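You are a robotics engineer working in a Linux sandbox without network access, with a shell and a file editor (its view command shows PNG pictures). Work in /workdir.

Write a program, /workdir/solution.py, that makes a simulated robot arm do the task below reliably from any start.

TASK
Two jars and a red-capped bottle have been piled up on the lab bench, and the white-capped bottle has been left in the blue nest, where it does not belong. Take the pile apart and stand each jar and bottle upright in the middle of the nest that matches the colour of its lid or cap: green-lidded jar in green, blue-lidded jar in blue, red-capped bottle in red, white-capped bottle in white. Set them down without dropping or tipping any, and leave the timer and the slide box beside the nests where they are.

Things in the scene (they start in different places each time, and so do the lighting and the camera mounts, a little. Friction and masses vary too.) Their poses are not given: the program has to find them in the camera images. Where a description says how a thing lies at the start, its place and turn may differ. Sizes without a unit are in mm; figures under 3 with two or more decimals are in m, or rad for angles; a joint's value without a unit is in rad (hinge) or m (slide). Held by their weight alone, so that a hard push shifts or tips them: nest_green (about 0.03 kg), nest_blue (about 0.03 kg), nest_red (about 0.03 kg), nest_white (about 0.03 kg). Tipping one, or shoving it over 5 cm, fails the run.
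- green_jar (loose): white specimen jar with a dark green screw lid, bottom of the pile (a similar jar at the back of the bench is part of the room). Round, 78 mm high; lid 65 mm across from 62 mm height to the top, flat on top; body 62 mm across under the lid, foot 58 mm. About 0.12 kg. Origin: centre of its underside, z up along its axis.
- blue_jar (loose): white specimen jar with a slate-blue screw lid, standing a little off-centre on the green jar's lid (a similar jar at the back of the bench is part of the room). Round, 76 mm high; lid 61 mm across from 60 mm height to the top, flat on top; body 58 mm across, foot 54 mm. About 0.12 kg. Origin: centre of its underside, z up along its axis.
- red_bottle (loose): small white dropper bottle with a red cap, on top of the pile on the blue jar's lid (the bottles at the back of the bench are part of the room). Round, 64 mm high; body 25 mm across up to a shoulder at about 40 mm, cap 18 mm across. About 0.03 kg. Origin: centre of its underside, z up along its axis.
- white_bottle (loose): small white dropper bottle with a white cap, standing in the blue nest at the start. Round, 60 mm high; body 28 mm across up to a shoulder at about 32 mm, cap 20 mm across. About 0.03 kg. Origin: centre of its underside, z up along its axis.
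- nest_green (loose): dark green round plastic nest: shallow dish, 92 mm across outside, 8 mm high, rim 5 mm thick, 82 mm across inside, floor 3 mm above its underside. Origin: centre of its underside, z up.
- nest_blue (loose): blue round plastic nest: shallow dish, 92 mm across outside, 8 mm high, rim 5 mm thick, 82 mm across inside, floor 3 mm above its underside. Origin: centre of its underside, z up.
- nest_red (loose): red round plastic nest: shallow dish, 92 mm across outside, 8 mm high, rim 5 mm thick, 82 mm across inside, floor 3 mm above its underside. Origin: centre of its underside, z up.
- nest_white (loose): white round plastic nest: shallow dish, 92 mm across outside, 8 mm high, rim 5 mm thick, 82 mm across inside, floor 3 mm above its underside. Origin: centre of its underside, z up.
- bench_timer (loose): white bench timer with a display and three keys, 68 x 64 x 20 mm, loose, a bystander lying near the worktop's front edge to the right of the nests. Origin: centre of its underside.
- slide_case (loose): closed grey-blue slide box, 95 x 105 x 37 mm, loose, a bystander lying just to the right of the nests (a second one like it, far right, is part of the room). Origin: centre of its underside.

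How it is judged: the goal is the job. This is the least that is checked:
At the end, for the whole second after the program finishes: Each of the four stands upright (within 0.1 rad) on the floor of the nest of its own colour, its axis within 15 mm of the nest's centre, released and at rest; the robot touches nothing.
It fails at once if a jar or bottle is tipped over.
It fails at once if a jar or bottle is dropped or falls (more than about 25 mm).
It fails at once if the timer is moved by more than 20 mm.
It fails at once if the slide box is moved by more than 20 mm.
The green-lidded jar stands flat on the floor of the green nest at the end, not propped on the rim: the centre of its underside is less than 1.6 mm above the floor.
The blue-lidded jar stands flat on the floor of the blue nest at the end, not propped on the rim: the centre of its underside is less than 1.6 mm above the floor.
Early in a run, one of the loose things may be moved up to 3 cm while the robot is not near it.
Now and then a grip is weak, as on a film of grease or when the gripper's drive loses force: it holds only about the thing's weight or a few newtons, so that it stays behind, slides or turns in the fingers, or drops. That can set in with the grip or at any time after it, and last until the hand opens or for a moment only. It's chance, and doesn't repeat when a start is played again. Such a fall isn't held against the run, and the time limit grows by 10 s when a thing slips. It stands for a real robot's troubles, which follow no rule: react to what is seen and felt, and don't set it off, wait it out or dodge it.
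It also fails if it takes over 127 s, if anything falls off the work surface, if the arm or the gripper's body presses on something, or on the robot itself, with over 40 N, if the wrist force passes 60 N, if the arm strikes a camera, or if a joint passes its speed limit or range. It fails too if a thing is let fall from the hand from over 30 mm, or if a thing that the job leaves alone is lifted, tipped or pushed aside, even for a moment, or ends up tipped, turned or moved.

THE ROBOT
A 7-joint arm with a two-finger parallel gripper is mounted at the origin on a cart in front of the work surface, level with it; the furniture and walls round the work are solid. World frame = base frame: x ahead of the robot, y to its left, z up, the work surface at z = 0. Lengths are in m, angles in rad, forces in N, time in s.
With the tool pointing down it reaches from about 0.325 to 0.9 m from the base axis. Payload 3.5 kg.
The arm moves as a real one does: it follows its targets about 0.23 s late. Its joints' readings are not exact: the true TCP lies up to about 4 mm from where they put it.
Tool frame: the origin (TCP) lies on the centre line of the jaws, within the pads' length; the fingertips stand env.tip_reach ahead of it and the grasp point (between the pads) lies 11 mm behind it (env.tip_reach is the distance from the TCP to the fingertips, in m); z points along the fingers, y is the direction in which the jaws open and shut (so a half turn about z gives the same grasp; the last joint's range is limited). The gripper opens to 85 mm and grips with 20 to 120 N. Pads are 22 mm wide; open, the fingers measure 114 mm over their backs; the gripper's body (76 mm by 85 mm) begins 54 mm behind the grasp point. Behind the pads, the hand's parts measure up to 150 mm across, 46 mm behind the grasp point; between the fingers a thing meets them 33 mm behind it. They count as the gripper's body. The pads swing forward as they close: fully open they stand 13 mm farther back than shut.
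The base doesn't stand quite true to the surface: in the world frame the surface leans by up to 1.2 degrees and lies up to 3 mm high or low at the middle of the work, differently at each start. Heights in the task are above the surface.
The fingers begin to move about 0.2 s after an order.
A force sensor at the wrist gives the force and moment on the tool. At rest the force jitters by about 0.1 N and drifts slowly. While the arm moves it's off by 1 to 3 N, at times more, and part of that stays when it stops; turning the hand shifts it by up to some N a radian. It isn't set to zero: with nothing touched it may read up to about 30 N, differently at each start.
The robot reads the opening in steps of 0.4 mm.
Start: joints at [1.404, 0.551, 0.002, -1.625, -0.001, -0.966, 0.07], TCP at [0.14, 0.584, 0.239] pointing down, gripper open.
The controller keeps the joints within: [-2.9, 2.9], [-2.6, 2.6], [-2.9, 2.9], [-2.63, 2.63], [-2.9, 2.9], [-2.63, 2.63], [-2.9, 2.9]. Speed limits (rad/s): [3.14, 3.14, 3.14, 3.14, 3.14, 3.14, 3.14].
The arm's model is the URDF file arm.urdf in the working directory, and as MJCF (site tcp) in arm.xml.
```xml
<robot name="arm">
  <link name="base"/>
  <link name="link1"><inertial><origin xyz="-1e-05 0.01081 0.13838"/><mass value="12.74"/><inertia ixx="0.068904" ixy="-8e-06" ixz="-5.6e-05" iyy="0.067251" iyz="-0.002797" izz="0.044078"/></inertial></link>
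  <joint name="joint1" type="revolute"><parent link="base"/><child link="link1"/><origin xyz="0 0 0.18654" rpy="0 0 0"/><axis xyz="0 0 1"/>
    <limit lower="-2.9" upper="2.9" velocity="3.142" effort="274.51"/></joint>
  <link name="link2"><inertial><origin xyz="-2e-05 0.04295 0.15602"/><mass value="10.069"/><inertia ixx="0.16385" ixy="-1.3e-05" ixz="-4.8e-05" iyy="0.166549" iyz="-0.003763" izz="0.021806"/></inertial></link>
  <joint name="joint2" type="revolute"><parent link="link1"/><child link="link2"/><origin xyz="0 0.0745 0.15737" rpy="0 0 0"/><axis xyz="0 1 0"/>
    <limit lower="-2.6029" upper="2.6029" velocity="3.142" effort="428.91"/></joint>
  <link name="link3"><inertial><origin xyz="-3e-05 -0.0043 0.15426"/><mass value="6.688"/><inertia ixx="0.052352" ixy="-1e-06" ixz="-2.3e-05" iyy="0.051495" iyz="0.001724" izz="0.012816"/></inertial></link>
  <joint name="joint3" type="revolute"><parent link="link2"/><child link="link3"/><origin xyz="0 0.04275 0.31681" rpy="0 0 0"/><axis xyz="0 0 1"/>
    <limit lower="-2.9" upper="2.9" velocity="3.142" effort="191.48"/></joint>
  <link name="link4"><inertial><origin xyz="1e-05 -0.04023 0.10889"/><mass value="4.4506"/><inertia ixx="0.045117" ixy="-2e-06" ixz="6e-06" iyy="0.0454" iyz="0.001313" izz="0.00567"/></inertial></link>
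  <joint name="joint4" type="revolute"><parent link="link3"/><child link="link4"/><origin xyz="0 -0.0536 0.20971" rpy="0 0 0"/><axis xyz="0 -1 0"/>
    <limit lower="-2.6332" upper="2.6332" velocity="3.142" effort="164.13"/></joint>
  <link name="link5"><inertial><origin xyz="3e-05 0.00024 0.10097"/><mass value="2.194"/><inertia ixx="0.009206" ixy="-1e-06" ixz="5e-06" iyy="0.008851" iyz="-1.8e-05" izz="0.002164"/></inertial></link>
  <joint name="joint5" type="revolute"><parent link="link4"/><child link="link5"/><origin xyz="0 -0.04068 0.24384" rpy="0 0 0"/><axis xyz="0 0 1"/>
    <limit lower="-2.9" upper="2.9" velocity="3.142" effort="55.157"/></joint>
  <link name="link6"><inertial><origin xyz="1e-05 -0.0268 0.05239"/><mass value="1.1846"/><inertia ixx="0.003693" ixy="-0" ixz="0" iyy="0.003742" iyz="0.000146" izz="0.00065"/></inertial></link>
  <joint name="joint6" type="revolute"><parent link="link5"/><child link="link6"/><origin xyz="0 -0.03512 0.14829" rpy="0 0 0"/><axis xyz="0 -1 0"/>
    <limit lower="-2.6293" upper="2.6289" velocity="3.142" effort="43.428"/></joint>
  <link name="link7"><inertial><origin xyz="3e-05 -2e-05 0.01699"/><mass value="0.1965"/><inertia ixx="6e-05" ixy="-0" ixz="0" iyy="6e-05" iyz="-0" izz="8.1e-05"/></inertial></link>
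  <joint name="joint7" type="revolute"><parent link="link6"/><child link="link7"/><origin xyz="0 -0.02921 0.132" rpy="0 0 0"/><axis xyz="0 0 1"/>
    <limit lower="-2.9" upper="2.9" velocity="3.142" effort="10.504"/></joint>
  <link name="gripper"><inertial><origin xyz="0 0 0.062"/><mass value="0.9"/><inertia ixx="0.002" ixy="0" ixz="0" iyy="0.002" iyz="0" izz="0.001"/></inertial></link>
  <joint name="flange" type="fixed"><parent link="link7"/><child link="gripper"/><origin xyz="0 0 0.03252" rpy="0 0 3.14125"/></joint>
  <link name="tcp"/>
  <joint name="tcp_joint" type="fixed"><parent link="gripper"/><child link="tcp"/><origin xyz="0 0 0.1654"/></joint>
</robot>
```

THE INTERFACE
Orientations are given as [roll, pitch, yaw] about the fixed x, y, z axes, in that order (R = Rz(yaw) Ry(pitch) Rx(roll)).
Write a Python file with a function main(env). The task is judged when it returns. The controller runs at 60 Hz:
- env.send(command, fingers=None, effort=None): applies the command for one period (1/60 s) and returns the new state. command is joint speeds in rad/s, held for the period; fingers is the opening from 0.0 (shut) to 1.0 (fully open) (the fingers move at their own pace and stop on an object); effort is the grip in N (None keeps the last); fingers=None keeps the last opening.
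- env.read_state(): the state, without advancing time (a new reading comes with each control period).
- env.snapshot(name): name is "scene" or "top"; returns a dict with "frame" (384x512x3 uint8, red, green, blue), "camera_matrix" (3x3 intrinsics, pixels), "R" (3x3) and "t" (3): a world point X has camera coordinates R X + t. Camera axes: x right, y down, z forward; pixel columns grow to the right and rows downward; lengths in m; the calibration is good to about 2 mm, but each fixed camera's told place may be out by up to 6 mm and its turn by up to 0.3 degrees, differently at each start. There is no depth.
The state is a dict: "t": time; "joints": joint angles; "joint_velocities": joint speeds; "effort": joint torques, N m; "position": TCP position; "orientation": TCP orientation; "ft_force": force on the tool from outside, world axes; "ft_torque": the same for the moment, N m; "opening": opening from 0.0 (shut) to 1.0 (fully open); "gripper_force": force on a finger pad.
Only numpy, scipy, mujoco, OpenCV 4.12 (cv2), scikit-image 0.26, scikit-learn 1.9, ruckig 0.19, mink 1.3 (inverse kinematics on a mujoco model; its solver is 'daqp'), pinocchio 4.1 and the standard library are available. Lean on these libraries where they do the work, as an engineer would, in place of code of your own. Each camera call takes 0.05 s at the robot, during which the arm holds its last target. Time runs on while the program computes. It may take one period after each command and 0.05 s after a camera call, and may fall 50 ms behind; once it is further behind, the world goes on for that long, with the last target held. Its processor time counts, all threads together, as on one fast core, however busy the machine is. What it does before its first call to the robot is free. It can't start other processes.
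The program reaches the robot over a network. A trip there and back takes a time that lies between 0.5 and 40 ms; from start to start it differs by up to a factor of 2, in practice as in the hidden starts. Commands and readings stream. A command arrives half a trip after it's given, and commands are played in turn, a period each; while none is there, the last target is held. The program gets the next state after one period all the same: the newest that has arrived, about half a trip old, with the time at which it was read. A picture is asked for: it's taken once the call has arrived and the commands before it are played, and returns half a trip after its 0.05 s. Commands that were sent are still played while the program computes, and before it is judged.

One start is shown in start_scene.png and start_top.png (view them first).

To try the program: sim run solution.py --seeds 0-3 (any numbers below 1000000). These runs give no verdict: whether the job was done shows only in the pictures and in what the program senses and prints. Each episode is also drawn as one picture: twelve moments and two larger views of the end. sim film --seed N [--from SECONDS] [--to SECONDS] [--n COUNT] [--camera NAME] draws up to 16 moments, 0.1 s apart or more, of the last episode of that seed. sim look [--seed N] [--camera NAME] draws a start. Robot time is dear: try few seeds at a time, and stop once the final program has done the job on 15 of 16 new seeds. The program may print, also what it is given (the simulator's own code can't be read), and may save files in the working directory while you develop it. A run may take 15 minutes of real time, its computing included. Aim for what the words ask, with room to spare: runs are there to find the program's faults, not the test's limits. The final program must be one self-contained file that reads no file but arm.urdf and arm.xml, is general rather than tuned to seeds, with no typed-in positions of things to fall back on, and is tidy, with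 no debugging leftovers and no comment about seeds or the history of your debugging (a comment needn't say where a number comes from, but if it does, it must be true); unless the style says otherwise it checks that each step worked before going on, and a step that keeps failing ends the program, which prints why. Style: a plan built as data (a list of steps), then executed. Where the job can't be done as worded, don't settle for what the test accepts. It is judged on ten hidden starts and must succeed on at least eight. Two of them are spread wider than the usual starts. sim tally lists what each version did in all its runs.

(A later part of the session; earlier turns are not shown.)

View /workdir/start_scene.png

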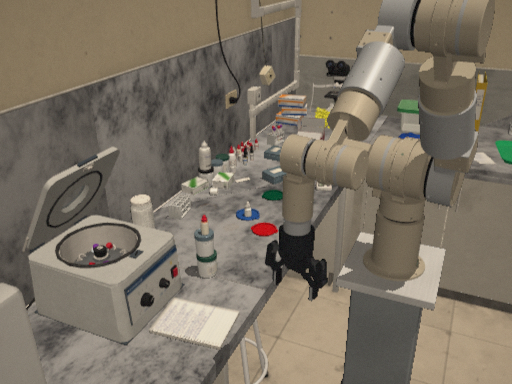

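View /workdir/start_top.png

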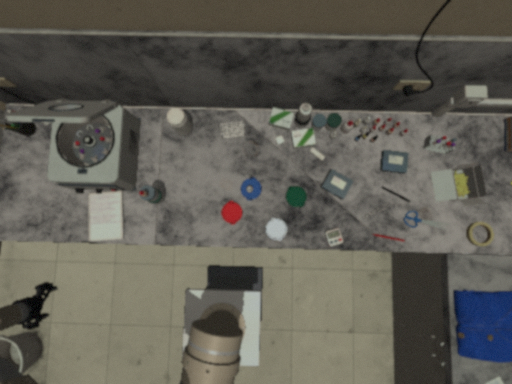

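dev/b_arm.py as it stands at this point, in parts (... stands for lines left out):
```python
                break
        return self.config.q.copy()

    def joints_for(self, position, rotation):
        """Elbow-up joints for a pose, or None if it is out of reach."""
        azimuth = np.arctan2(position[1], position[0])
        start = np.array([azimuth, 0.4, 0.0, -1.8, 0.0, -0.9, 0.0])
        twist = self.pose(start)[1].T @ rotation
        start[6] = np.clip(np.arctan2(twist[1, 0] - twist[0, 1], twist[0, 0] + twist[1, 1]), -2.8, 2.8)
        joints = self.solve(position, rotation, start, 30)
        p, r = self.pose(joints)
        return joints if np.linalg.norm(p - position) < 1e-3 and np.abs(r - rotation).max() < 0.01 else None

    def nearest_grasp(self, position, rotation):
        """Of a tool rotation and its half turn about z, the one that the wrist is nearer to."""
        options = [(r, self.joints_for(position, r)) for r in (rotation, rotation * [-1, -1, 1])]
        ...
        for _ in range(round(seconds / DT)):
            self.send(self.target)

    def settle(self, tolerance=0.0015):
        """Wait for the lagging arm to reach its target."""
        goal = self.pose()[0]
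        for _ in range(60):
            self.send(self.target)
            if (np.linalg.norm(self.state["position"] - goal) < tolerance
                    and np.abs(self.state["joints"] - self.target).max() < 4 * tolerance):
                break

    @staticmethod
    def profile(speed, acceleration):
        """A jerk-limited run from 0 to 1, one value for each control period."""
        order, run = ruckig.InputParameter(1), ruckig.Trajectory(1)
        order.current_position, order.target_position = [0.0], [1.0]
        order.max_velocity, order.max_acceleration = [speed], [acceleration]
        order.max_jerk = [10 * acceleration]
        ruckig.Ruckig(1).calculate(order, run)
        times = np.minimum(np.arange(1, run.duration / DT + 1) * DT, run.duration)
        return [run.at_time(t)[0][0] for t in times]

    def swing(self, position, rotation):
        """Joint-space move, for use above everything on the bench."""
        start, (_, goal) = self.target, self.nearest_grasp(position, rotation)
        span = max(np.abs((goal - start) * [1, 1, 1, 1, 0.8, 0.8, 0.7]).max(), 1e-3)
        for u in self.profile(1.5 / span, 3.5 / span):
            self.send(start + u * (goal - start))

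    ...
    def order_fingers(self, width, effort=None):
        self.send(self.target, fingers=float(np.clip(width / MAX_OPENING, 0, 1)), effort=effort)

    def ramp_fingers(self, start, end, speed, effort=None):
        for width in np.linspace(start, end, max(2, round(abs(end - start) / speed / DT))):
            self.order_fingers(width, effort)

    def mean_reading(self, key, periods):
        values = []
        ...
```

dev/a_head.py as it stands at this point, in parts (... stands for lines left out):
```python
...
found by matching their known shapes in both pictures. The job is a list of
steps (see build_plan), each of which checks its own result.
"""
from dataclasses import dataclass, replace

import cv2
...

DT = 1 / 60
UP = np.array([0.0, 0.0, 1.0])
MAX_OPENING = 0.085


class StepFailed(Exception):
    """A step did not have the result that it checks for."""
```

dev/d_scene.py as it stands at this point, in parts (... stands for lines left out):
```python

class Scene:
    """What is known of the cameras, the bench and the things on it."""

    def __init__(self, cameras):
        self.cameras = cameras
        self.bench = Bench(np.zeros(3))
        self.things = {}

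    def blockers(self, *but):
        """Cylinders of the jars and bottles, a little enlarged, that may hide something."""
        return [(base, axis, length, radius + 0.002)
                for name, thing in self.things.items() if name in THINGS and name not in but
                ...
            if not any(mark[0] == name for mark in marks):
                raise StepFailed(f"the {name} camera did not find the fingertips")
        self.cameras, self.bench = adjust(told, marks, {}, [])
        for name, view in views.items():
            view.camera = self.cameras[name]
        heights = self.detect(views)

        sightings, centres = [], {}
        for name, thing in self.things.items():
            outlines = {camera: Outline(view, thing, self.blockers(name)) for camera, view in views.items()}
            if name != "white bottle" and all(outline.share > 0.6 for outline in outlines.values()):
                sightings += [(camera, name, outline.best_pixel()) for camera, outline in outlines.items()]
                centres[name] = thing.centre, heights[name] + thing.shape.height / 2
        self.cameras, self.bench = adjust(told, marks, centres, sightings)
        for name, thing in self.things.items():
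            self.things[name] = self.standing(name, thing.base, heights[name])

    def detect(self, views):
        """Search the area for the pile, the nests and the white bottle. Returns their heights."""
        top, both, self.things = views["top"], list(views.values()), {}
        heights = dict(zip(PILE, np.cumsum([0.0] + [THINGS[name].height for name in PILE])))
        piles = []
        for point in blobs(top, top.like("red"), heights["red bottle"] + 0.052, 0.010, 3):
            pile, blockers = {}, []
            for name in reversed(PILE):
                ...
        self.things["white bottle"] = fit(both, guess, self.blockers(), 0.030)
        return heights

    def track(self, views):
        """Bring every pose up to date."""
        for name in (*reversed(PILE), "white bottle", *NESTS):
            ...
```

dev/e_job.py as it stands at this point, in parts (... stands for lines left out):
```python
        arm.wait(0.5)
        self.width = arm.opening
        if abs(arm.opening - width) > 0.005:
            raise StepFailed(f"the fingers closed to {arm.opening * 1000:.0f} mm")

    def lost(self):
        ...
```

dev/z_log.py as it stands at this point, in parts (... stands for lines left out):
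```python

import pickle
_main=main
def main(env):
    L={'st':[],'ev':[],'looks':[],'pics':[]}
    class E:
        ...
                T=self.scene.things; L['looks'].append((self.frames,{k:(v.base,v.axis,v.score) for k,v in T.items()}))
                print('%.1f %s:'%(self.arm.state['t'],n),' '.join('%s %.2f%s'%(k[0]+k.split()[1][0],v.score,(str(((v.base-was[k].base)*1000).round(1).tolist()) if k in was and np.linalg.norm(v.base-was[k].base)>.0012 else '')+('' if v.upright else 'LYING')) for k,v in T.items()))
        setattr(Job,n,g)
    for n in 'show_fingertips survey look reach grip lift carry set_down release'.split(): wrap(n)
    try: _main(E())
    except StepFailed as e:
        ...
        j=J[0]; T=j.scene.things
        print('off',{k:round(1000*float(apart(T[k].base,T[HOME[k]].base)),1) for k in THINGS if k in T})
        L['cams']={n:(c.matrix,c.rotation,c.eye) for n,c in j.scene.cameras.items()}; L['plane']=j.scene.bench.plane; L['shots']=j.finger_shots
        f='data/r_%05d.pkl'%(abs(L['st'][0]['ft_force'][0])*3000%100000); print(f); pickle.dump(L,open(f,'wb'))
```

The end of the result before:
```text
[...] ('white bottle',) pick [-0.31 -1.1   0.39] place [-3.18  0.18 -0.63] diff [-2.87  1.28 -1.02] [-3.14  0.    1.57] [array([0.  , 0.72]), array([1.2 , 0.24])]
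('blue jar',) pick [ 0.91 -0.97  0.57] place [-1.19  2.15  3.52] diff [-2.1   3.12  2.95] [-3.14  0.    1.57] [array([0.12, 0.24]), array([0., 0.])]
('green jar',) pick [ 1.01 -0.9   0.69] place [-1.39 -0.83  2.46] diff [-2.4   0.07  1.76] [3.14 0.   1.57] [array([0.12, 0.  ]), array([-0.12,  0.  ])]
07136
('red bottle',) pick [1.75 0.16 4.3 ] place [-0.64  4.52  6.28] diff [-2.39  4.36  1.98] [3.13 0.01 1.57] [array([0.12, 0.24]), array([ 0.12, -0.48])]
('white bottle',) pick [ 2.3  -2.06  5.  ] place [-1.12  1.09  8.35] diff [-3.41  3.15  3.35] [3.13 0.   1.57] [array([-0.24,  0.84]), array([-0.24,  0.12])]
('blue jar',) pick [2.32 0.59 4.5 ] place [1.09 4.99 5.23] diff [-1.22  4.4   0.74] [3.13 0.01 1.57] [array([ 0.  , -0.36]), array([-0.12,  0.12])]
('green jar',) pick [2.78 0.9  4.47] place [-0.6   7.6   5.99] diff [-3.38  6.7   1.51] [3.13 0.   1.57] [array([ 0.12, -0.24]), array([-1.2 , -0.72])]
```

```bash
cd /workdir; cat > dev/col.py <<'E'
import sys; sys.path.insert(0,'dev')
from rv import *
for f in '08760 02018 01508 07136'.split():
    L,sc=load(f); V=at(L,sc,-1)
    for c,v in V.items():
        o=[]
        for n,h,dx in (('green jar',.078,0),('green nest',.004,-.036),('blue jar',.076,0),('blue nest',.004,-.036),('red nest',.004,-.03)):
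            u=v.camera.project(sc.things[n].base+[dx,0,h])[None,None]; o.append(np.array([sample(v.tint[0],u)[0,0],sample(v.tint[1],u)[0,0]]))
        print(c,*o)
print({k:np.array(View.tint_of(np.array(c,float),12.)) for k,c in COLOURS.items()})
L,sc=load('07136'); V=at(L,sc,0); R=[]
def box(im,cam,lo,hi,Z):
    import itertools
    P=np.array(list(itertools.product(*zip(lo,hi))))
    for a in P:
        for b in P:
            if (a!=b).sum()==1: cv2.line(im,*[tuple(((cam.project(x)+.5)*Z).astype(int).tolist()) for x in(a,b)],(255,255,0),1)
for c,v in V.items():
    im=cv2.resize(np.clip(v.image*130,0,255).astype(np.uint8),None,fx=3,fy=3,interpolation=cv2.INTER_CUBIC)
    box(im,v.camera,(.58,.37,0),(.92,.70,.18),3); box(im,v.camera,(.84,-.7,0),(.96,.37,.15),3); box(im,v.camera,(.32,-.48,0),(.8,.42,0),3)
    R.append(im[200:1100,:1200])
cv2.imwrite('t.png',np.hstack(R)[...,::-1])
E
python3 dev/col.py
```

View /workdir/t.png

```text
scene [-0.25 -0.03] [-0.52 -0.02] [-0.11 -0.12] [-0.24 -0.74] [1.34 0.74]
top [-0.28 -0.03] [-0.64 -0.09] [-0.12 -0.13] [-0.27 -0.69] [1.3  0.69]
scene [-0.35 -0.05] [-0.78 -0.14] [-0.13 -0.16] [-0.34 -0.03] [1.92 1.  ]
top [-0.32 -0.03] [-0.4  -0.07] [-0.11 -0.13] [-0.25 -0.67] [1.38 0.74]
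scene [-0.33 -0.06] [-1.11 -0.12] [-0.13 -0.14] [-0.39 -0.96] [1.87 1.02]
top [-0.29 -0.03] [-0.62 -0.06] [-0.12 -0.13] [-0.29 -0.76] [1.36 0.73]
scene [-0.35 -0.02] [-1.06 -0.11] [-0.14 -0.14] [-0.39 -0.96] [1.84 1.02]
top [-0.28 -0.03] [-0.57 -0.04] [-0.12 -0.13] [-0.23 -0.58] [1.15 0.62]
{'red': array([1.25, 0.66]), 'green': array([-0.83, -0.03]), 'dark green': array([-0.41, -0.03]), 'blue': array([-0.32, -0.93]), 'slate': array([-0.16, -0.2 ])}
```

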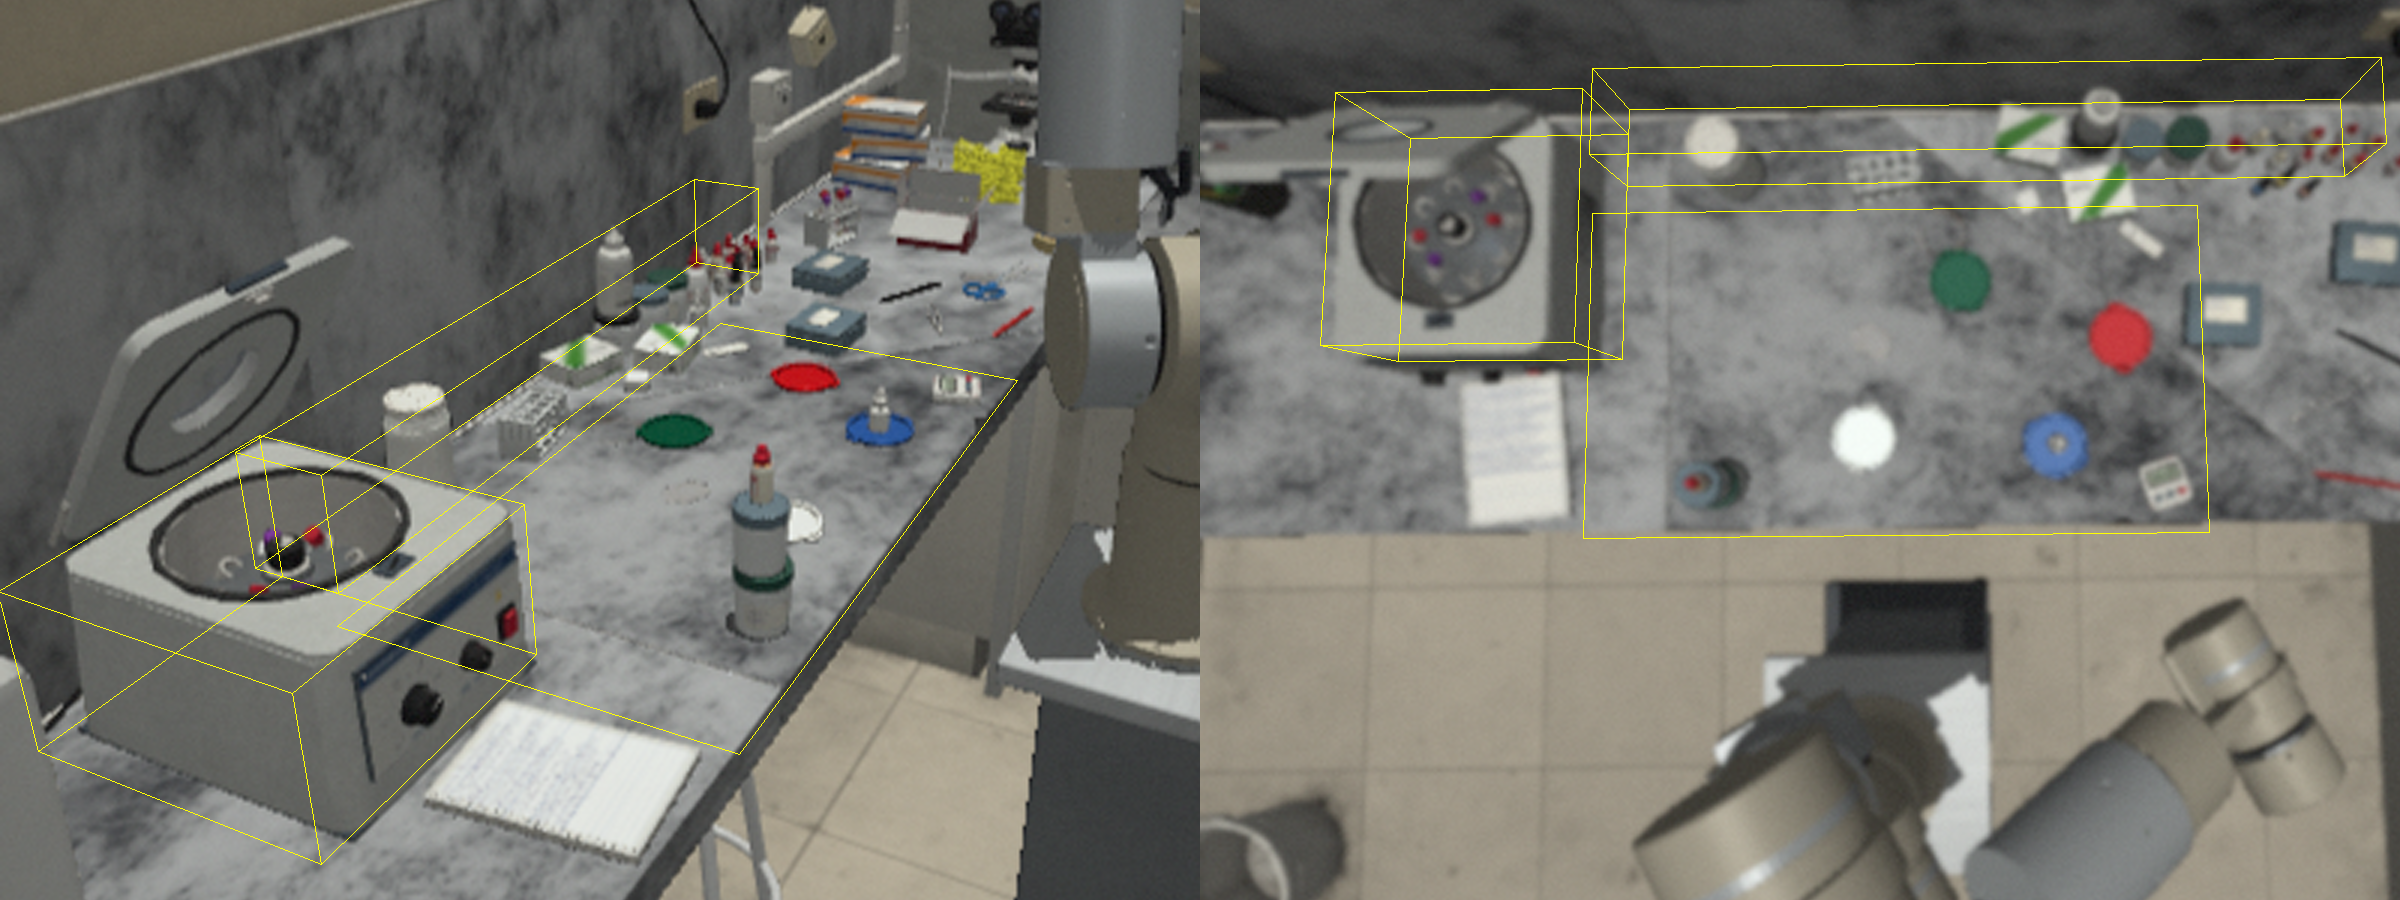

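```bash
cd /workdir; python3 - <<'E'
p='dev/c_vision.py'; s=open(p).read()
def rep(a,b):
    global s
    assert a in s,a
    s=s.replace(a,b)
rep(s[s.index("# Rough look"):s.index("# The part of the bench")],'''# Tint of each colour (see View), and the multiple of it beyond which it is another colour.
TINTS = {"red": (1.25, 0.66, np.inf), "green": (-0.75, -0.08, np.inf), "blue": (-0.30, -0.80, np.inf),
         "dark green": (-0.31, -0.04, 1.25), "slate": (-0.135, -0.15, 1.7)}

''')
rep(s[s.index("class View"):s.index("class Outline")],'''class View:
    """A picture, scaled so that the bench is grey and of brightness 1.

    Its tint is its colour without the brightness: red against green, yellow against blue.
    """

    def __init__(self, camera, frame):
        self.camera = camera
        self.gain = 1 / np.median(sample(frame, camera.project(bench_grid(0.02))), axis=(0, 1))
        self.image = frame * self.gain
        red, green, blue = cv2.split(self.image)
        brightness = (red + green + blue) / 3 + 0.1
        self.tint = (red - green) / brightness, (red + green - 2 * blue) / (3 ** 0.5 * brightness)
        self.likeness = {"white": np.clip(1.25 - 1.6 * cv2.magnitude(*self.tint), 0, 1)}

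    def like(self, colour):
        """For each pixel, how much it has of the colour's tint, from 0 to 1."""
        if colour not in self.likeness:
            a, b, limit = TINTS[colour]
            along = (self.tint[0] * a + self.tint[1] * b) / (a * a + b * b)
            across = np.abs(self.tint[0] * b - self.tint[1] * a) / (a * a + b * b)
            unlike = np.maximum(2 * across - 0.35, 0) + 3 * np.maximum(along - limit, 0)
            self.likeness[colour] = np.clip(np.minimum(along, 1.15) - unlike, 0, 1)
        return self.likeness[colour]


''')
rep('''            support = contrast / (contrast + 0.35)
            if colour != "white":
                like = self.view.like(colour)
                within = sample(like, inside)
                support = 0.6 * support * np.minimum(3 * within, 1) + 0.6 * (within - sample(like, outside))
''','''            like = self.view.like(colour)
            within = sample(like, inside)
            edge = contrast / (contrast + 0.35) * np.minimum(3 * within, 1)
            tint = within - sample(like, outside)
            support = edge + 0.4 * tint if colour == "white" else 0.6 * (edge + tint)
''')
rep('''            weight = run[-1] / len(points) * (0.5 if colour == "white" and thing.shape in JARS else 1.0)
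''','''            # From overhead, white sides are hard to tell from the shadows round them.
            weight = run[-1] / len(points) * (0.35 if colour == "white" and camera.overhead and thing.shape.grip else 1.0)
''')
rep('''JARS = (THINGS["green jar"], THINGS["blue jar"])


''','')
rep('''    def corrected(''','''    @property
    def overhead(self):
        return self.rotation[2, 2] < -0.9

    def corrected(''')
rep("1.1 * np.linalg.norm(camera.eye - end) / camera.matrix[0, 0] * (1.0 if camera.eye[2] > 1.2 else 0.7)","(1.1 if camera.overhead else 0.8) * np.linalg.norm(camera.eye - end) / camera.matrix[0, 0]")
rep('''    grip_height: float = 0.0    # of the TCP above the underside
    grip_width: float = 0.0
''','''    grip: float = 0.0       # height at which it is gripped
    width: float = 0.0      # its width there
    depth: float = 0.0      # how far the TCP reaches past that point, from above
''')
rep('"dark green")), 0.052, 0.065)','"dark green")), 0.070, 0.065, 0.018)')
rep('"slate")), 0.050, 0.061)','"slate")), 0.068, 0.061, 0.018)')
rep('"red")), 0.027, 0.025)','"red")), 0.029, 0.025, 0.003)')
rep('"white")), 0.023, 0.028)','"white")), 0.022, 0.028, 0.0)')
rep('''    def cylinders(self):''','''    @property
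    def grip_point(self):
        return self.base + self.axis * self.shape.grip

    @property
    def top(self):
        if self.upright:
            return self.base[2] + self.shape.height
        return self.centre[2] + self.shape.radius

    def distance(self, points):
        """From points to the cylinder that encloses it."""
        along = (points - self.centre) @ self.axis
        across = np.linalg.norm(points - self.centre - along[..., None] * self.axis, axis=-1)
        out = np.stack([np.abs(along) - self.shape.height / 2, across - self.shape.radius])
        return np.linalg.norm(np.maximum(out, 0), axis=0) + np.minimum(out.max(axis=0), 0)

    def cylinders(self):''')
open(p,'w').write(s)

p='dev/b_arm.py'; s=open(p).read()
rep(s[s.index("    def settle("):s.index("    @staticmethod\n    def profile")],'''    def settle(self, tolerance=0.0015):
        """Wait for the lagging arm to reach its target, and make up for it if it stops short."""
        goal, rotation = self.pose()
        for _ in range(2):
            for _ in range(50):
                self.send(self.target)
                if (np.linalg.norm(self.state["position"] - goal) < tolerance
                        and np.abs(self.state["joints"] - self.target).max() < 4 * tolerance):
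                    return
            if np.linalg.norm(self.state["position"] - goal) > 0.012:
                raise StepFailed("the arm does not reach its target")
            self.rezero()
            self.line(goal, rotation)

    def rezero(self):
        """With the arm at rest, take its readings for the controller's target."""
        self.target = self.mean_reading("joints", 4)

''')
rep('''    def joints_for(self, position, rotation):
        """Elbow-up joints for a pose, or None if it is out of reach."""
        azimuth = np.arctan2(position[1], position[0])
        start = np.array([azimuth, 0.4, 0.0, -1.8, 0.0, -0.9, 0.0])
''','''    def joints_for(self, position, rotation):
        """Elbow-up joints for a pose, or None if it is out of reach."""
        wrist = position - WRIST_BACK * rotation[:, 2]
        if not 0.29 < np.hypot(*wrist[:2]) < 0.87:
            return None
        start = np.array([np.arctan2(wrist[1], wrist[0]), 0.4, 0.0, -1.8, 0.0, -0.9, 0.0])
''')
rep(s[s.index("    def nearest_grasp"):s.index("    def send(")],'''    def wrist_travel(self, rotation):
        """Rough cost of turning the hand to a rotation: the turn, and nearness to the joint's limit."""
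        now = self.pose()[1]
        turn = Rotation.from_matrix(now.T @ rotation).as_rotvec()[2]
        return abs(turn)

    def easier_half_turn(self, position, rotation):
        """Of a tool rotation and its half turn about z, the one that suits the wrist, or None."""
        options = [(r, self.joints_for(position, r)) for r in (rotation, rotation * [-1, -1, 1])]
        costs = [(abs(q[6] - self.target[6]) + 0.3 * abs(q[6]), i) for i, (_, q) in enumerate(options)
                 if q is not None and abs(q[6]) < 2.6]
        return options[min(costs)[1]][0] if costs else None

''')
rep(s[s.index("    def wrist_travel"):s.index("    def easier_half")],"")
rep('''        start, (_, goal) = self.target, self.nearest_grasp(position, rotation)
''','''        start, goal = self.target, self.joints_for(position, rotation)
        if goal is None:
            raise StepFailed(f"{np.round(position, 3)} is out of reach")
''')
rep("def swing(self, position, rotation):","def swing(self, position, rotation, pace=1.0):")
rep("self.profile(1.5 / span, 3.5 / span)","self.profile(1.5 * pace / span, 3.5 * pace / span)")
rep('''    def rise(''','''    def halt(self):
        """Take the target back to where the lagging arm has got to, a hair above."""
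        position, rotation = self.pose()
        position[2] = self.state["position"][2] + 0.0002
        start, goal = self.target, self.solve(position, rotation, self.target, 2)
        for u in np.linspace(0, 1, 2 + int(np.abs(goal - start).max() / (2.0 * DT)))[1:]:
            self.send(start + u * (goal - start))

    def feel_down(self, height, speed, zero, limit=2.5):
        """Go straight down to a height, but stop on contact. Returns whether there was contact."""
        touched = self.line(np.array([*self.pose()[0][:2], height]), None, speed, 0.4,
                            lambda: self.state["ft_force"][2] - zero > limit)
        if touched:
            self.halt()
        return touched

    def rise(''')
rep('''    def ramp_fingers(self, start, end, speed, effort=None):
        for width in np.linspace(start, end, max(2, round(abs(end - start) / speed / DT))):
            self.order_fingers(width, effort)
''','''    def ramp_fingers(self, end, speed):
        """Move the fingers slowly. The hand gives way upwards if they press on something."""
        start, zero = self.opening, self.state["ft_force"][2]
        ramp = np.linspace(start, end, max(2, round(abs(end - start) / speed / DT)))
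        for width in np.append(ramp, np.full(15, end)):
            if self.state["ft_force"][2] - zero > 6.0:
                position, rotation = self.pose()
                self.send(self.solve(position + 0.0003 * UP, rotation, self.target, 1))
            else:
                self.order_fingers(width)
''')
open(p,'w').write(s)
p='dev/a_head.py'; s=open(p).read()
rep("MAX_OPENING = 0.085\n","MAX_OPENING = 0.085\nWRIST_BACK = 0.33   # from the TCP to the wrist's centre\n")
open(p,'w').write(s)

p='dev/d_scene.py'; s=open(p).read()
s=s[:s.index("    def track(")]
rep('''        self.things = {}

''','''        self.things = {}
        self.views = []     # of the last look

''')
rep('''        for name, thing in self.things.items():
            self.things[name] = self.standing(name, thing.base, heights[name])
''','''        for name, view in views.items():
            view.camera = self.cameras[name]
        self.views = list(views.values())
        for name, thing in self.things.items():
            self.things[name] = fit(self.views, self.standing(name, thing.base, heights[name]), self.blockers(name), 0.006)
            if self.things[name].score < SEEN:
                raise StepFailed(f"the {name} was not found")
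''')
s=s.replace('''
class Scene:''','''
SEEN = 0.33     # least score of a fit that is believed


class Scene:''',1)
s+='''    def track(self, frames, expected, missing):
        """Bring the poses up to date.

        `expected` gives the poses at which things were set down since the last look, and
        `missing` names the things that were lost from the hand.
        """
        views = [View(self.cameras[name], frames[name]) for name in self.cameras]
        changes = [cv2.GaussianBlur(np.abs(new.image - old.image).max(axis=2), (0, 0), 1.0)
                   for new, old in zip(views, self.views)]
        earlier, missing = dict(self.things), list(missing)
        self.things.update(expected)
        for name in (*reversed(PILE), "white bottle", *NESTS):
            thing, blockers = self.things[name], self.blockers(name, *missing)
            if name in missing or (name not in expected and not self.touched(thing, views, changes)):
                continue
            near, far = fit(views, thing, blockers, 0.006), fit(views, thing, blockers, 0.036)
            best = far if far.score > 1.2 * near.score else near
            if best.score < (SEEN if name in expected else 0.7 * thing.score):
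                missing.append(name)
            elif name in expected or apart(best.base, thing.base) > 0.003:
                self.things[name] = best
        for name in list(missing):
            if name in NESTS:
                raise StepFailed(f"the {name} is not to be seen")
            self.things[name] = self.search(name, earlier[name], views, changes, missing)
            missing.remove(name)
        self.views = views

    @staticmethod
    def touched(thing, views, changes):
        """Whether a picture has changed where the thing is."""
        points = thing.centre + grid(1, 1, 0, step=0.5) * thing.shape.radius
        return any(sample(change, view.camera.project(points)[None]).max() > 0.12
                   for view, change in zip(views, changes))

    def support(self, point, *but):
        """Height above the bench of what a thing at this point would stand on."""
        heights = [0.0]
        for name, thing in self.things.items():
            if name not in but and thing.upright and apart(point, thing.base) < thing.shape.radius - 0.003:
                heights.append(NEST_FLOOR if name in NESTS else self.bench.height_of(thing.base) + thing.shape.height)
        return max(heights)

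    def search(self, name, earlier, views, changes, missing):
        """Find a lost thing, upright or on its side, where it was or where the picture has changed."""
        shape, blockers = THINGS[name], self.blockers(*missing)
        top, change = next(pair for pair in zip(views, changes) if pair[0].camera.overhead)
        points = bench_grid(0.004, 0.10) + UP * shape.radius
        plan = cv2.GaussianBlur(sample(change, top.camera.project(points)), (0, 0), 0.7 * shape.radius / 0.004)
        peaks = (plan == cv2.dilate(plan, np.ones((9, 9)))) & (plan > 0.07)
        spots = list(points[peaks][np.argsort(-plan[peaks])[:4]])

        def rated(thing):
            """Edges that were there before the thing came are no evidence of it."""
            if thing.upright == earlier.upright and np.linalg.norm(thing.centre - earlier.centre) < 0.012:
                return thing.score - 0.1
            old = [Outline(view, thing, blockers) for view in self.views]
            before = sum(outline.match(np.zeros((1, 2)))[0] for outline in old) / max(sum(o.length for o in old), 25.0)
            return thing.score - 0.6 * max(before, 0.1)

        def lying(centre, angle):
            floor = self.support(centre, *THINGS)
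            centre = self.bench.above(centre, floor + shape.radius - 0.001)
            return Placed(shape, centre - heading(angle) * shape.height / 2, heading(angle))

        guesses = [earlier]
        for spot in spots + [earlier.centre]:
            for height in {self.support(spot, *missing), self.support(spot, *THINGS)}:
                guesses.append(self.standing(name, spot, height))
        for spot in spots:
            guesses += [lying(spot, angle) for angle in np.arange(12) * np.pi / 6]
        found = sorted((fit(views, guess, blockers, 0.027, fine=False) for guess in guesses), key=rated)

        refined = []
        for thing in found[-5:]:
            if thing.upright:
                level = self.support(thing.base, *missing) if self.bench.height_of(thing.base) > 0.03 \\
                    else self.support(thing.base, *THINGS)
                refined.append(fit(views, self.standing(name, thing.base, level), blockers, 0.006))
            else:
                angle = np.arctan2(thing.axis[1], thing.axis[0])
                refined += [fit(views, lying(thing.centre, angle + turn), blockers, 0.003, 0.002)
                            for turn in np.linspace(-0.27, 0.27, 7)]
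        best = max(refined, key=rated)
        if rated(best) < 0.2:
            raise StepFailed(f"the {name} is not to be seen")
        return best

    def clearance(self, centres, radii, but):
        """Least gap between spheres and the room or the other jars and bottles."""
        gaps = [thing.distance(centres) for name, thing in self.things.items() if name in THINGS and name != but]
        gaps += [np.linalg.norm(np.maximum(np.maximum(low - centres, centres - high), 0), axis=1) for low, high in ROOM]
        return (np.min(gaps, axis=0) - radii).min()

    def astray(self, name):
        """How far a thing is from standing in the middle of its nest."""
        thing = self.things[name]
        if not thing.upright or self.bench.height_of(thing.base) > 0.02:
            return np.inf
        return apart(thing.base, self.things[HOME[name]].base)

    def in_the_way(self, other, name):
        """Whether `other` stands on a thing or takes up its place in its nest."""
        a, b = self.things[other], self.things[name]
        on_top = a.base[2] > b.top - 0.01 and apart(a.base, b.base) < a.shape.radius + b.shape.radius
        place = self.things[HOME[name]].base + UP * 0.015
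        return other != name and (on_top or a.distance(place) < b.shape.radius + 0.005)

'''
open(p,'w').write(s)
p='dev/c_vision.py'; s=open(p).read()
rep("def fit(views, thing, blockers, reach, rise=0.0):","def fit(views, thing, blockers, reach, rise=0.0, fine=True):")
rep("    for window, step in (((reach, reach, rise), 0.003), ((0.003, 0.003, min(rise, 0.002)), 0.0007)):\n","    stages = [((reach, reach, rise), 0.003), ((0.003, 0.003, min(rise, 0.0015)), 0.0007)]\n    for window, step in stages[:1 + fine]:\n")
rep('''PILE = ("green jar", "blue jar", "red bottle")
''','''PILE = ("green jar", "blue jar", "red bottle")
HOME = {name: f"{name.split()[0]} nest" for name in THINGS}
''')
rep('''[-0.48, 0.42]])
''','''[-0.48, 0.42]])
# Boxes round the room's fixtures that the hand keeps out of: centrifuge, back row, wall.
ROOM = np.array([[[0.55, 0.385, -1], [2, 2, 0.19]], [[0.84, -2, -1], [2, 2, 0.17]], [[0.94, -2, -1], [2, 2, 2]]])
''')
open(p,'w').write(s)
E
cat > dev/e_job.py <<'E'

# ---------------------------------------------------------------------- job

LOOKOUT = np.array([0.17, -0.39, 0.29])    # where the hand hides nothing from either camera
# Poses above the pile's height at which the fingertips are shown: camera, TCP, tilt outwards.
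SHOWINGS = (("scene", (0.42, 0.42, 0.28), 0.0), ("scene", (0.33, 0.28, 0.28), 0.0),
            ("scene", (0.40, 0.05, 0.28), 0.0), ("top", (0.64, 0.16, 0.31), 1.25),
            ("top", (0.66, -0.06, 0.31), 1.25), ("top", (0.60, -0.28, 0.31), 1.25))
GRIP_FORCE = 25.0
CARRY_HEIGHT = 0.048    # of a thing's underside: clears the timer and the slide box
WELL_CENTRED = 0.007    # a thing farther than this from its nest's centre is set down again
CENTRED = 0.010         # the most that is accepted in the end


def hand_spheres(position, rotation, opening):
    """Centres and radii of spheres that stand for the hand and wrist."""
    finger = opening / 2 + 0.006
    balls = [(side * y, z, r) for side in (-1, 1)
             for y, z, r in ((finger, -0.003, 0.012), (finger, -0.022, 0.013), (0.053, -0.05, 0.022), (0.048, -0.08, 0.022))]
    balls += [(0, -0.10, 0.044), (0, -0.14, 0.044), (0, -0.19, 0.05), (0, -0.25, 0.06), (0, -WRIST_BACK, 0.09)]
    y, z, radii = np.array(balls).T
    return position + np.outer(y, rotation[:, 1]) + np.outer(z, rotation[:, 2]), radii


@dataclass
class Hold:
    """A grip on a thing: its underside and axis in the tool's frame."""
    name: str
    base: np.ndarray
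    axis: np.ndarray
    width: float = 0.0

    @property
    def slanted(self):
        return self.axis[2] > -0.95


class Job:
    """The actions that the plan's steps name. Each raises StepFailed if it did not work."""

    def __init__(self, env):
        self.env, self.arm = env, Arm(env)
        self.scene, self.finger_shots = None, []
        self.hold = None
        self.expected, self.missing = {}, set()     # what has changed since the last look
        self.placings = Counter()
        self.rechecked = set()

    def picture(self, camera, count=2):
        return np.mean([self.env.snapshot(camera)["frame"] for _ in range(count)], axis=0, dtype=np.float32)

    def clear_height(self):
        """A height of the TCP at which the empty hand clears everything."""
        tops = [thing.top for thing in self.scene.things.values()]
        return max(tops + [0.10]) + 0.05 if tops else 0.28

    def stand_back(self):
        """Take the empty hand to the lookout and get a picture from each camera."""
        arm = self.arm
        arm.rise(self.clear_height())
        arm.swing(LOOKOUT, arm.easier_half_turn(LOOKOUT, tool_frame(-UP, heading(0.0))))
        arm.settle(0.01)
        return {name: self.picture(name) for name in self.scene.cameras}

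    def roomiest(self, name, options, opening):
        """Of (preference, position, rotation) options for the hand, the best one within reach."""
        def gap(option):
            _, position, rotation = option
            return self.scene.clearance(*hand_spheres(position, rotation, opening), name)

        for option in sorted(options, key=lambda o: -min(gap(o), 0.02) - o[0]):
            if gap(option) < 0:
                break
            rotation = self.arm.easier_half_turn(*option[1:])
            if rotation is not None:
                return option[1], rotation
        raise StepFailed("there is no room for the hand, or it cannot reach")

    def slipping(self):
        return self.arm.opening < self.hold.width - 0.003

    def dropped(self):
        return self.arm.opening < 0.5 * self.hold.width

    # Steps that see.

    def show_fingertips(self):
        arm, cameras = self.arm, {}
        for name in ("scene", "top"):
            shot = self.env.snapshot(name)
            cameras[name] = Camera(shot["camera_matrix"], shot["R"], -shot["R"].T @ shot["t"])
        self.scene, self.finger_shots = Scene(cameras), []
        arm.order_fingers(0.0, GRIP_FORCE)
        arm.rise(self.clear_height())
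        for name, position, tilt in SHOWINGS:
            position = np.array(position)
            fingers = np.sin(tilt) * unit(position * [1, 1, 0]) - np.cos(tilt) * UP
            arm.swing(position, arm.easier_half_turn(position, tool_frame(fingers, cameras[name].eye - position)))
            arm.settle(0.002)
            before = arm.mean_reading("joints", 3)
            frame = self.picture(name)
            self.finger_shots.append((name, frame, *arm.pose((before + arm.mean_reading("joints", 3)) / 2)))

    def survey(self):
        self.scene.survey(self.stand_back(), self.finger_shots)
        self.arm.wait(0.15)
        self.arm.rezero()

    def look(self):
        self.scene.track(self.stand_back(), self.expected, self.missing)
        self.expected, self.missing = {}, set()

    def tolerance(self, name):
        """Setting a thing down a second time is worth it once, and while there is time."""
        return WELL_CENTRED if self.placings[name] < 2 and self.arm.state["t"] < 95 else CENTRED

    def check(self, name):
        astray = self.scene.astray(name)
        if astray > self.tolerance(name):
            raise StepFailed(f"it stands {astray * 1000:.0f} mm from the centre" if np.isfinite(astray)
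                             else "it does not stand in its nest")

    # Steps that move a thing.

    def approach(self, name):
        """Bring the open hand to just short of the thing, and see that it is still there."""
        arm, thing = self.arm, self.scene.things[name]
        shape, opening = thing.shape, min(thing.shape.width + 0.032, MAX_OPENING)
        for other in THINGS:
            if self.scene.in_the_way(other, name):
                raise StepFailed(f"the {other} is in the way")
        if thing.upright:
            options = [(-0.003 * abs(yaw), thing.grip_point - UP * shape.depth, tool_frame(-UP, heading(yaw)))
                       for yaw in np.linspace(-1.5, 1.5, 21)]
        else:
            # Gripped at a slant from its top end, it can be stood up by slanting the other way.
            options, opening = [], min(shape.width + 0.024, MAX_OPENING)
            for slant in (0.79, 0.65, 0.52, 0.95, 0.35):
                fingers = -np.cos(slant) * UP - np.sin(slant) * thing.axis
                room = self.scene.bench.height_of(thing.grip_point) - self.scene.support(thing.grip_point, *THINGS) \
                    - 0.003 - 0.011 * np.sin(slant)
                depth = min(room / np.cos(slant) - self.env.tip_reach, 0.012)
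                options.append((-0.01 * abs(slant - 0.79), thing.grip_point + fingers * depth,
                                tool_frame(fingers, np.cross(UP, thing.axis))))
        self.grip_pose = position, rotation = self.roomiest(name, options, opening)
        self.hold = Hold(name, rotation.T @ (thing.base - position), rotation.T @ thing.axis)

        arm.order_fingers(opening, GRIP_FORCE)
        above = np.array([*position[:2], thing.top + 0.022])
        arm.swing(np.array([*position[:2], self.clear_height() + (0.06 if self.hold.slanted else 0)]), rotation)
        arm.line(above)
        arm.settle()
        if name not in self.rechecked:
            view = View(self.scene.cameras["scene"], self.picture("scene", 1))
            hand = [(centre - UP * r, UP, 2 * r, r) for centre, r in zip(*hand_spheres(above, rotation, opening))]
            blockers = self.scene.blockers(name) + hand
            near, far = fit([view], thing, blockers, 0.006), fit([view], thing, blockers, 0.033)
            if far.score > max(1.25 * near.score, SEEN) and Outline(view, thing, blockers).share > 0.5:
                self.rechecked.add(name)
                raise StepFailed("it has moved since the last look")

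    def grip(self, name):
        arm, width = self.arm, THINGS[name].width
        zero = arm.mean_reading("ft_force", 3)[2]
        self.missing.add(name)
        if self.hold.slanted:
            blocked = arm.feel_down(self.grip_pose[0][2] + 0.008, 0.04, zero, 4.0)
            if not blocked and arm.feel_down(self.grip_pose[0][2], 0.012, zero):
                arm.line(arm.pose()[0] + UP * 0.002)
        else:
            blocked = arm.feel_down(self.grip_pose[0][2], 0.08, zero, 5.0)
        if blocked:
            raise StepFailed("the fingers met something on the way down")
        arm.settle()
        arm.ramp_fingers(width - 0.008, 0.06)
        arm.order_fingers(0.0)
        arm.wait(0.3)
        self.hold.width = arm.opening
        if abs(arm.opening + 0.002 - width) > 0.005:
            raise StepFailed(f"the fingers closed to {arm.opening * 1000:.0f} mm")
        if arm.state["gripper_force"] < 0.4 * GRIP_FORCE:
            raise StepFailed("the grip is weak")

    def lift(self, name):
        """Lift far enough for the fingers to lose a thing that stays behind."""
        arm = self.arm
        start, zero = arm.pose()[0], arm.state["ft_force"][2]
        if not arm.line(start + UP * 0.04, None, 0.10, 0.5, self.slipping):
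            arm.settle(0.003)
        if self.slipping():
            if not self.dropped():
                arm.halt()
                arm.feel_down(start[2], 0.02, zero)
            raise StepFailed("it slipped from the fingers")

    def carry(self, name):
        """Bring the thing upright over its nest, no higher than what lies on the way demands."""
        arm, scene, hold = self.arm, self.scene, self.hold
        floor = scene.things[HOME[name]].base + UP * NEST_FLOOR
        position, rotation = arm.pose()
        upright = Rotation.align_vectors([UP], [rotation @ hold.axis])[0].as_matrix() @ rotation \
            if hold.slanted else rotation
        options = []
        for turn in np.linspace(-np.pi, np.pi, 24, endpoint=False) if hold.slanted else np.linspace(-1.5, 1.5, 21):
            turned = Rotation.from_rotvec(UP * turn).as_matrix() @ upright
            # A slanted hand keeps to the left, away from the timer and the slide box.
            preference = -0.01 * turned[1, 2] if hold.slanted else -0.003 * abs(turn)
            options.append((preference, floor - turned @ hold.base, turned))
        self.rest, rotation = self.roomiest(name, options, hold.width + 0.026, hold.slanted)
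        goal = self.rest + UP * (CARRY_HEIGHT - NEST_FLOOR)

        if hold.slanted:
            height = self.clear_height() + 0.08
            arm.line(np.array([*position[:2], height]))
            arm.swing(np.array([*goal[:2], height]), rotation, 0.7)
            legs = [(goal, rotation)]
        else:
            track, hang = np.linspace(position, goal, 30), hold.base[2]
            level, last = max(position[2], goal[2]), 0
            for other in set(THINGS) - {name}:
                thing = scene.things[other]
                near = np.flatnonzero(apart(track, thing.centre) < thing.shape.radius + 0.085)
                if len(near):
                    level, last = max(level, thing.top + 0.025 + hang), max(last, near[-1])
            legs = [(np.array([*position[:2], level]), None),
                    (np.array([*track[last, :2], level]), rotation if last > 20 else None), (goal, rotation)]
        for point, turn in legs:
            if np.linalg.norm(point - arm.pose()[0]) > 0.001 or turn is not None:
                if arm.line(point, turn, 0.3, 0.9, self.dropped):
                    break
        arm.settle(0.002)
        if self.dropped():
            raise StepFailed("it slipped from the fingers")

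    def set_down(self, name):
        """Lower by feel all the way: a thing that has slid in the fingers touches early."""
        arm = self.arm
        zero = arm.mean_reading("ft_force", 5)[2]
        if not (arm.feel_down(self.rest[2] + 0.005, 0.03, zero) or arm.feel_down(self.rest[2] - 0.009, 0.01, zero)):
            raise StepFailed("it was not felt to touch the nest")
        if self.dropped():
            raise StepFailed("it slipped from the fingers")
        position, rotation = arm.pose()
        self.expected[name] = self.scene.standing(name, position + rotation @ self.hold.base, NEST_FLOOR)
        self.missing.discard(name)
        self.placings[name] += 1

    def release(self, name=None):
        """Open the fingers where they are and draw the hand off."""
        arm, hold, self.hold = self.arm, self.hold, None
        if hold is None or not hold.width:
            return
        wide = min(THINGS[hold.name].width + 0.024, MAX_OPENING)
        arm.ramp_fingers(wide, 0.08)
        if arm.opening < wide - 0.008:
            arm.wait(0.4)
        position, rotation = arm.pose()
        arm.line(position - rotation[:, 2] * 0.05, speed=0.15, acceleration=0.8)
        if hold.slanted:
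            arm.rise(self.clear_height() + 0.08)


# --------------------------------------------------------------------- plan

@dataclass(frozen=True)
class Step:
    action: str         # a method of Job
    thing: str = None

    def __str__(self):
        return self.action.replace("_", " ") + (f" ({self.thing})" if self.thing else "")


PREPARE = [Step("show_fingertips"), Step("survey")]
RECOVER = [Step("release"), Step("look")]
ORDER = ("red bottle", "white bottle", "blue jar", "green jar")
TRIES = 3


def build_plan(names):
    """The steps that take these things to their nests, and a last check of all four."""
    plan = []
    for name in names:
        plan += [Step(action, name) for action in ("approach", "grip", "lift", "carry", "set_down", "release")]
        plan += [Step("look"), Step("check", name)]
    return plan + [Step("check", name) for name in ORDER]


def still_to_move(job):
    """The things that are not yet in place, each after those that are in its way."""
    names, ordered = [name for name in ORDER if job.scene.astray(name) > job.tolerance(name)], []
    while names:
        ordered.append(min(names, key=lambda name: any(job.scene.in_the_way(other, name) for other in names)))
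        names.remove(ordered[-1])
    return ordered


def main(env):
    job, failures = Job(env), Counter()
    plan = PREPARE + build_plan(ORDER)
    while plan:
        step = plan.pop(0)
        try:
            getattr(job, step.action)(*filter(None, [step.thing]))
        except StepFailed as reason:
            failures[step] += 1
            print(f"{job.arm.state['t']:.1f} s: {step} failed: {reason}")
            if failures[step] == TRIES:
                print(f"Giving up: {step} failed {TRIES} times.")
                return
            if step in PREPARE:
                plan = PREPARE + build_plan(ORDER)
            else:
                plan = [] if step.action == "check" else list(RECOVER)
                if plan:
                    continue
        if not plan and not (step.action == "check" and not still_to_move(job)):
            plan = build_plan(still_to_move(job))
    print("All four stand in their nests:",
          ", ".join(f"{name} {job.scene.astray(name) * 1000:.1f} mm off centre" for name in ORDER))
E
python3 - <<'E'
p='/workdir/dev/e_job.py'; s=open(p).read()
def rep(a,b):
    global s
    assert a in s,a
    s=s.replace(a,b)
rep('''    def roomiest(self, name, options, opening):
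        """Of (preference, position, rotation) options for the hand, the best one within reach."""''','''    def roomiest(self, name, options, opening, may_half_turn):
        """Of (preference, position, rotation) options for the hand, the best one within reach."""''')
rep('''            rotation = self.arm.easier_half_turn(*option[1:])
            if rotation is not None:
                return option[1], rotation
''','''            _, position, rotation = option
            if may_half_turn:
                rotation = self.arm.easier_half_turn(position, rotation)
            if rotation is not None and all(self.arm.can_reach(position + UP * rise, rotation) for rise in (0, 0.2)):
                return position, rotation
''')
rep("self.roomiest(name, options, opening)","self.roomiest(name, options, opening, True)")
rep("hold.width + 0.026, hold.slanted)","hold.width + 0.026, False)")
rep(s[s.index("def main(env)"):],'''def execute(job, plan):
    """Run the steps in turn. Returns the one that failed, if any."""
    for step in plan:
        try:
            getattr(job, step.action)(*filter(None, [step.thing]))
        except StepFailed as reason:
            print(f"{job.arm.state['t']:.1f} s: {step} failed: {reason}")
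            return step
    return None


def main(env):
    job, failures = Job(env), Counter()
    failed = execute(job, PREPARE + build_plan(ORDER))
    while failed:
        failures[failed] += 1
        if failures[failed] == TRIES:
            print(f"Giving up: {failed} failed {TRIES} times.")
            return
        recovery = PREPARE if failed in PREPARE else [] if failed.action == "check" else RECOVER
        failed = execute(job, recovery) or execute(job, build_plan(still_to_move(job)))
    print("All four stand in their nests:",
          ", ".join(f"{name} {job.scene.astray(name) * 1000:.1f} mm off centre" for name in ORDER))
''')
open(p,'w').write(s)
p='/workdir/dev/b_arm.py'; s=open(p).read()
rep('''    def easier_half_turn(''','''    def can_reach(self, position, rotation):
        joints = self.joints_for(position, rotation)
        return joints is not None and abs(joints[6]) < 2.7

    def easier_half_turn(''')
open(p,'w').write(s)
p='/workdir/dev/a_head.py'; s=open(p).read()
rep("from dataclasses","from collections import Counter\nfrom dataclasses")
open(p,'w').write(s)
E
cat > dev/z_log.py <<'E'

import pickle, traceback
_main=main
INJECT={}
def main(env):
    L={'st':[],'ev':[],'looks':[],'pics':[]}; J=[]; inj={'until':-1,'done':False}
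    key=int(abs(env.read_state()['ft_force'][0])*3000%100000)
    class E:
        tip_reach=env.tip_reach
        def read_state(s): return env.read_state()
        def snapshot(s,n):
            r=env.snapshot(n)
            if len(L['pics'])<2 or L['ev'][-1][1]=='approach': L['pics'].append((L['ev'][-1],n,r['frame']))
            return r
        def send(s,c,**k):
            if INJECT and L['st']: k=INJECT['f'](L,inj,k,J[0])
            r=env.send(c,**k); L['st'].append(r); return r
    sb=Job.stand_back
    def sb2(self): self.frames=sb(self); return self.frames
    Job.stand_back=sb2
    def wrap(n):
        f=getattr(Job,n)
        def g(self,*a):
            J[:]=[self]; t=self.arm.state['t']; L['ev'].append((t,n,a))
            was={**self.scene.things,**self.expected} if self.scene else {}; pre=({k:(v.base,v.axis,v.score) for k,v in self.expected.items()},set(self.missing))
            try: return f(self,*a)
            finally:
              if n=='set_down': L['dz']=L.get('dz',[])+[round(1000*float(self.arm.pose()[0][2]-self.rest[2]),1)]
              if n in('look','survey'):
                T=self.scene.things; L['looks'].append((self.frames,{k:(v.base,v.axis,v.score) for k,v in T.items()})); L.setdefault('pre',[]).append(pre)
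                print('%.1f %s:'%(self.arm.state['t'],n),' '.join('%s %.2f%s'%(k[0]+k.split()[1][0],v.score,(str(((v.base-was[k].base)*1000).round(1).tolist()) if k in was else '')+('' if v.upright else 'LYING')) for k,v in T.items() if v is not was.get(k)))
        setattr(Job,n,g)
    for n in 'show_fingertips survey look approach grip lift carry set_down release'.split(): wrap(n)
    try: _main(E())
    finally:
        j=J[0]
        L['cams']={n:(c.matrix,c.rotation,c.eye) for n,c in j.scene.cameras.items()}; L['plane']=j.scene.bench.plane; L['shots']=j.finger_shots
        f='data/r_%05d.pkl'%key; print(f,'dz',L.get('dz')); pickle.dump(L,open(f,'wb'))
E
sh mk.sh
cat > dev/t2.py <<'E'
import sys; sys.path.insert(0,'dev')
from rv import *
# in-nest fits against the TCP at release
for f in '08760 02018 01508 07136'.split():
    L,sc=load(f); t=np.array([s['t'] for s in L['st']]); k=0; print(f)
    for te,n,a in L['ev']:
        s=L['st'][min(np.searchsorted(t,te),len(t)-1)]
        if n=='release':
            k+=1; V=list(at(L,sc,k).values()); T=sc.standing(a[0],s['position'],.003); B=sc.blockers(a[0])
            N,F=fit(V,T,B,.006),fit(V,T,B,.036)
            V0=list(at(L,sc,k-1).values()); A=fit(V0,T,sc.blockers(a[0]),.036); P=fit(V0,sc.things[a[0]],sc.blockers(a[0]),.006); G=fit(V,P,B,.036)
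            print(a[0].ljust(13),(N.base-T.base)*1000,(F.base-T.base)*1000,'%.2f %.2f | empty nest %.2f | before %.2f vacated %.2f'%(N.score,F.score,A.score,P.score,G.score),(P.base-sc.things[a[0]].base)*1000)
E
python3 dev/t2.py
```

```text
08760
red bottle    [-0.7  1.6  0. ] [-0.7  1.6  0. ] 0.58 0.58 | empty nest 0.14 | before 0.50 vacated 0.23 [0.  1.4 0. ]
white bottle  [-2.3  3.9  0. ] [-2.3  3.9  0. ] 0.62 0.62 | empty nest 0.38 | before 0.69 vacated 0.24 [-2.3  2.3  0. ]
blue jar      [0.  1.6 0. ] [0.  1.6 0. ] 0.69 0.69 | empty nest 0.11 | before 0.50 vacated 0.14 [0. 0. 0.]
green jar     [1.6 0.7 0. ] [1.6 0.7 0. ] 0.58 0.58 | empty nest 0.20 | before 0.58 vacated 0.18 [0.  0.7 0. ]
02018
red bottle    [-0.7  3.7  0. ] [-0.7  3.7  0. ] 0.58 0.58 | empty nest 0.23 | before 0.52 vacated 0.15 [0.  0.7 0. ]
white bottle  [-3.7  8.8  0. ] [-3.7  9.7  0. ] 0.54 0.54 | empty nest 0.39 | before 0.70 vacated 0.34 [-0.7  1.4  0. ]
blue jar      [0.  1.6 0. ] [0.  1.6 0. ] 0.74 0.74 | empty nest 0.15 | before 0.57 vacated 0.16 [0. 0. 0.]
green jar     [0.  1.4 0. ] [0.  1.4 0. ] 0.71 0.71 | empty nest 0.14 | before 0.66 vacated 0.05 [0.  0.7 0. ]
01508
red bottle    [1.6 0.  0. ] [1.6 0.  0. ] 0.65 0.65 | empty nest 0.20 | before 0.59 vacated 0.19 [-0.7  0.7  0. ]
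white bottle  [2.1 3.7 0. ] [2.1 3.7 0. ] 0.56 0.56 | empty nest 0.36 | before 0.85 vacated 0.25 [ 0.  -1.4  0. ]
blue jar      [ 0.7 -1.4  0. ] [ 0.7 -1.4  0. ] 0.76 0.76 | empty nest 0.09 | before 0.64 vacated 0.16 [ 0.  -0.7  0. ]
green jar     [1.4 1.6 0. ] [1.4 1.6 0. ] 0.70 0.70 | empty nest 0.13 | before 0.59 vacated 0.12 [-1.4  1.4  0. ]
07136
red bottle    [ 0.9 -5.3  0. ] [ 0.9 -5.3  0. ] 0.61 0.61 | empty nest 0.23 | before 0.58 vacated 0.18 [0.  0.7 0. ]
white bottle  [-0.7  2.3  0. ] [-0.7  2.3  0. ] 0.55 0.55 | empty nest 0.51 | before 0.72 vacated 0.25 [0. 0. 0.]
blue jar      [ 1.4 -7.4  0. ] [ 1.4 -7.4  0. ] 0.68 0.68 | empty nest 0.10 | before 0.60 vacated 0.15 [ 0.7 -0.7  0. ]
green jar     [ 1.4 -7.4  0. ] [ 1.4 -7.4  0. ] 0.65 0.65 | empty nest 0.14 | before 0.61 vacated 0.10 [0.  2.1 0. ]
```

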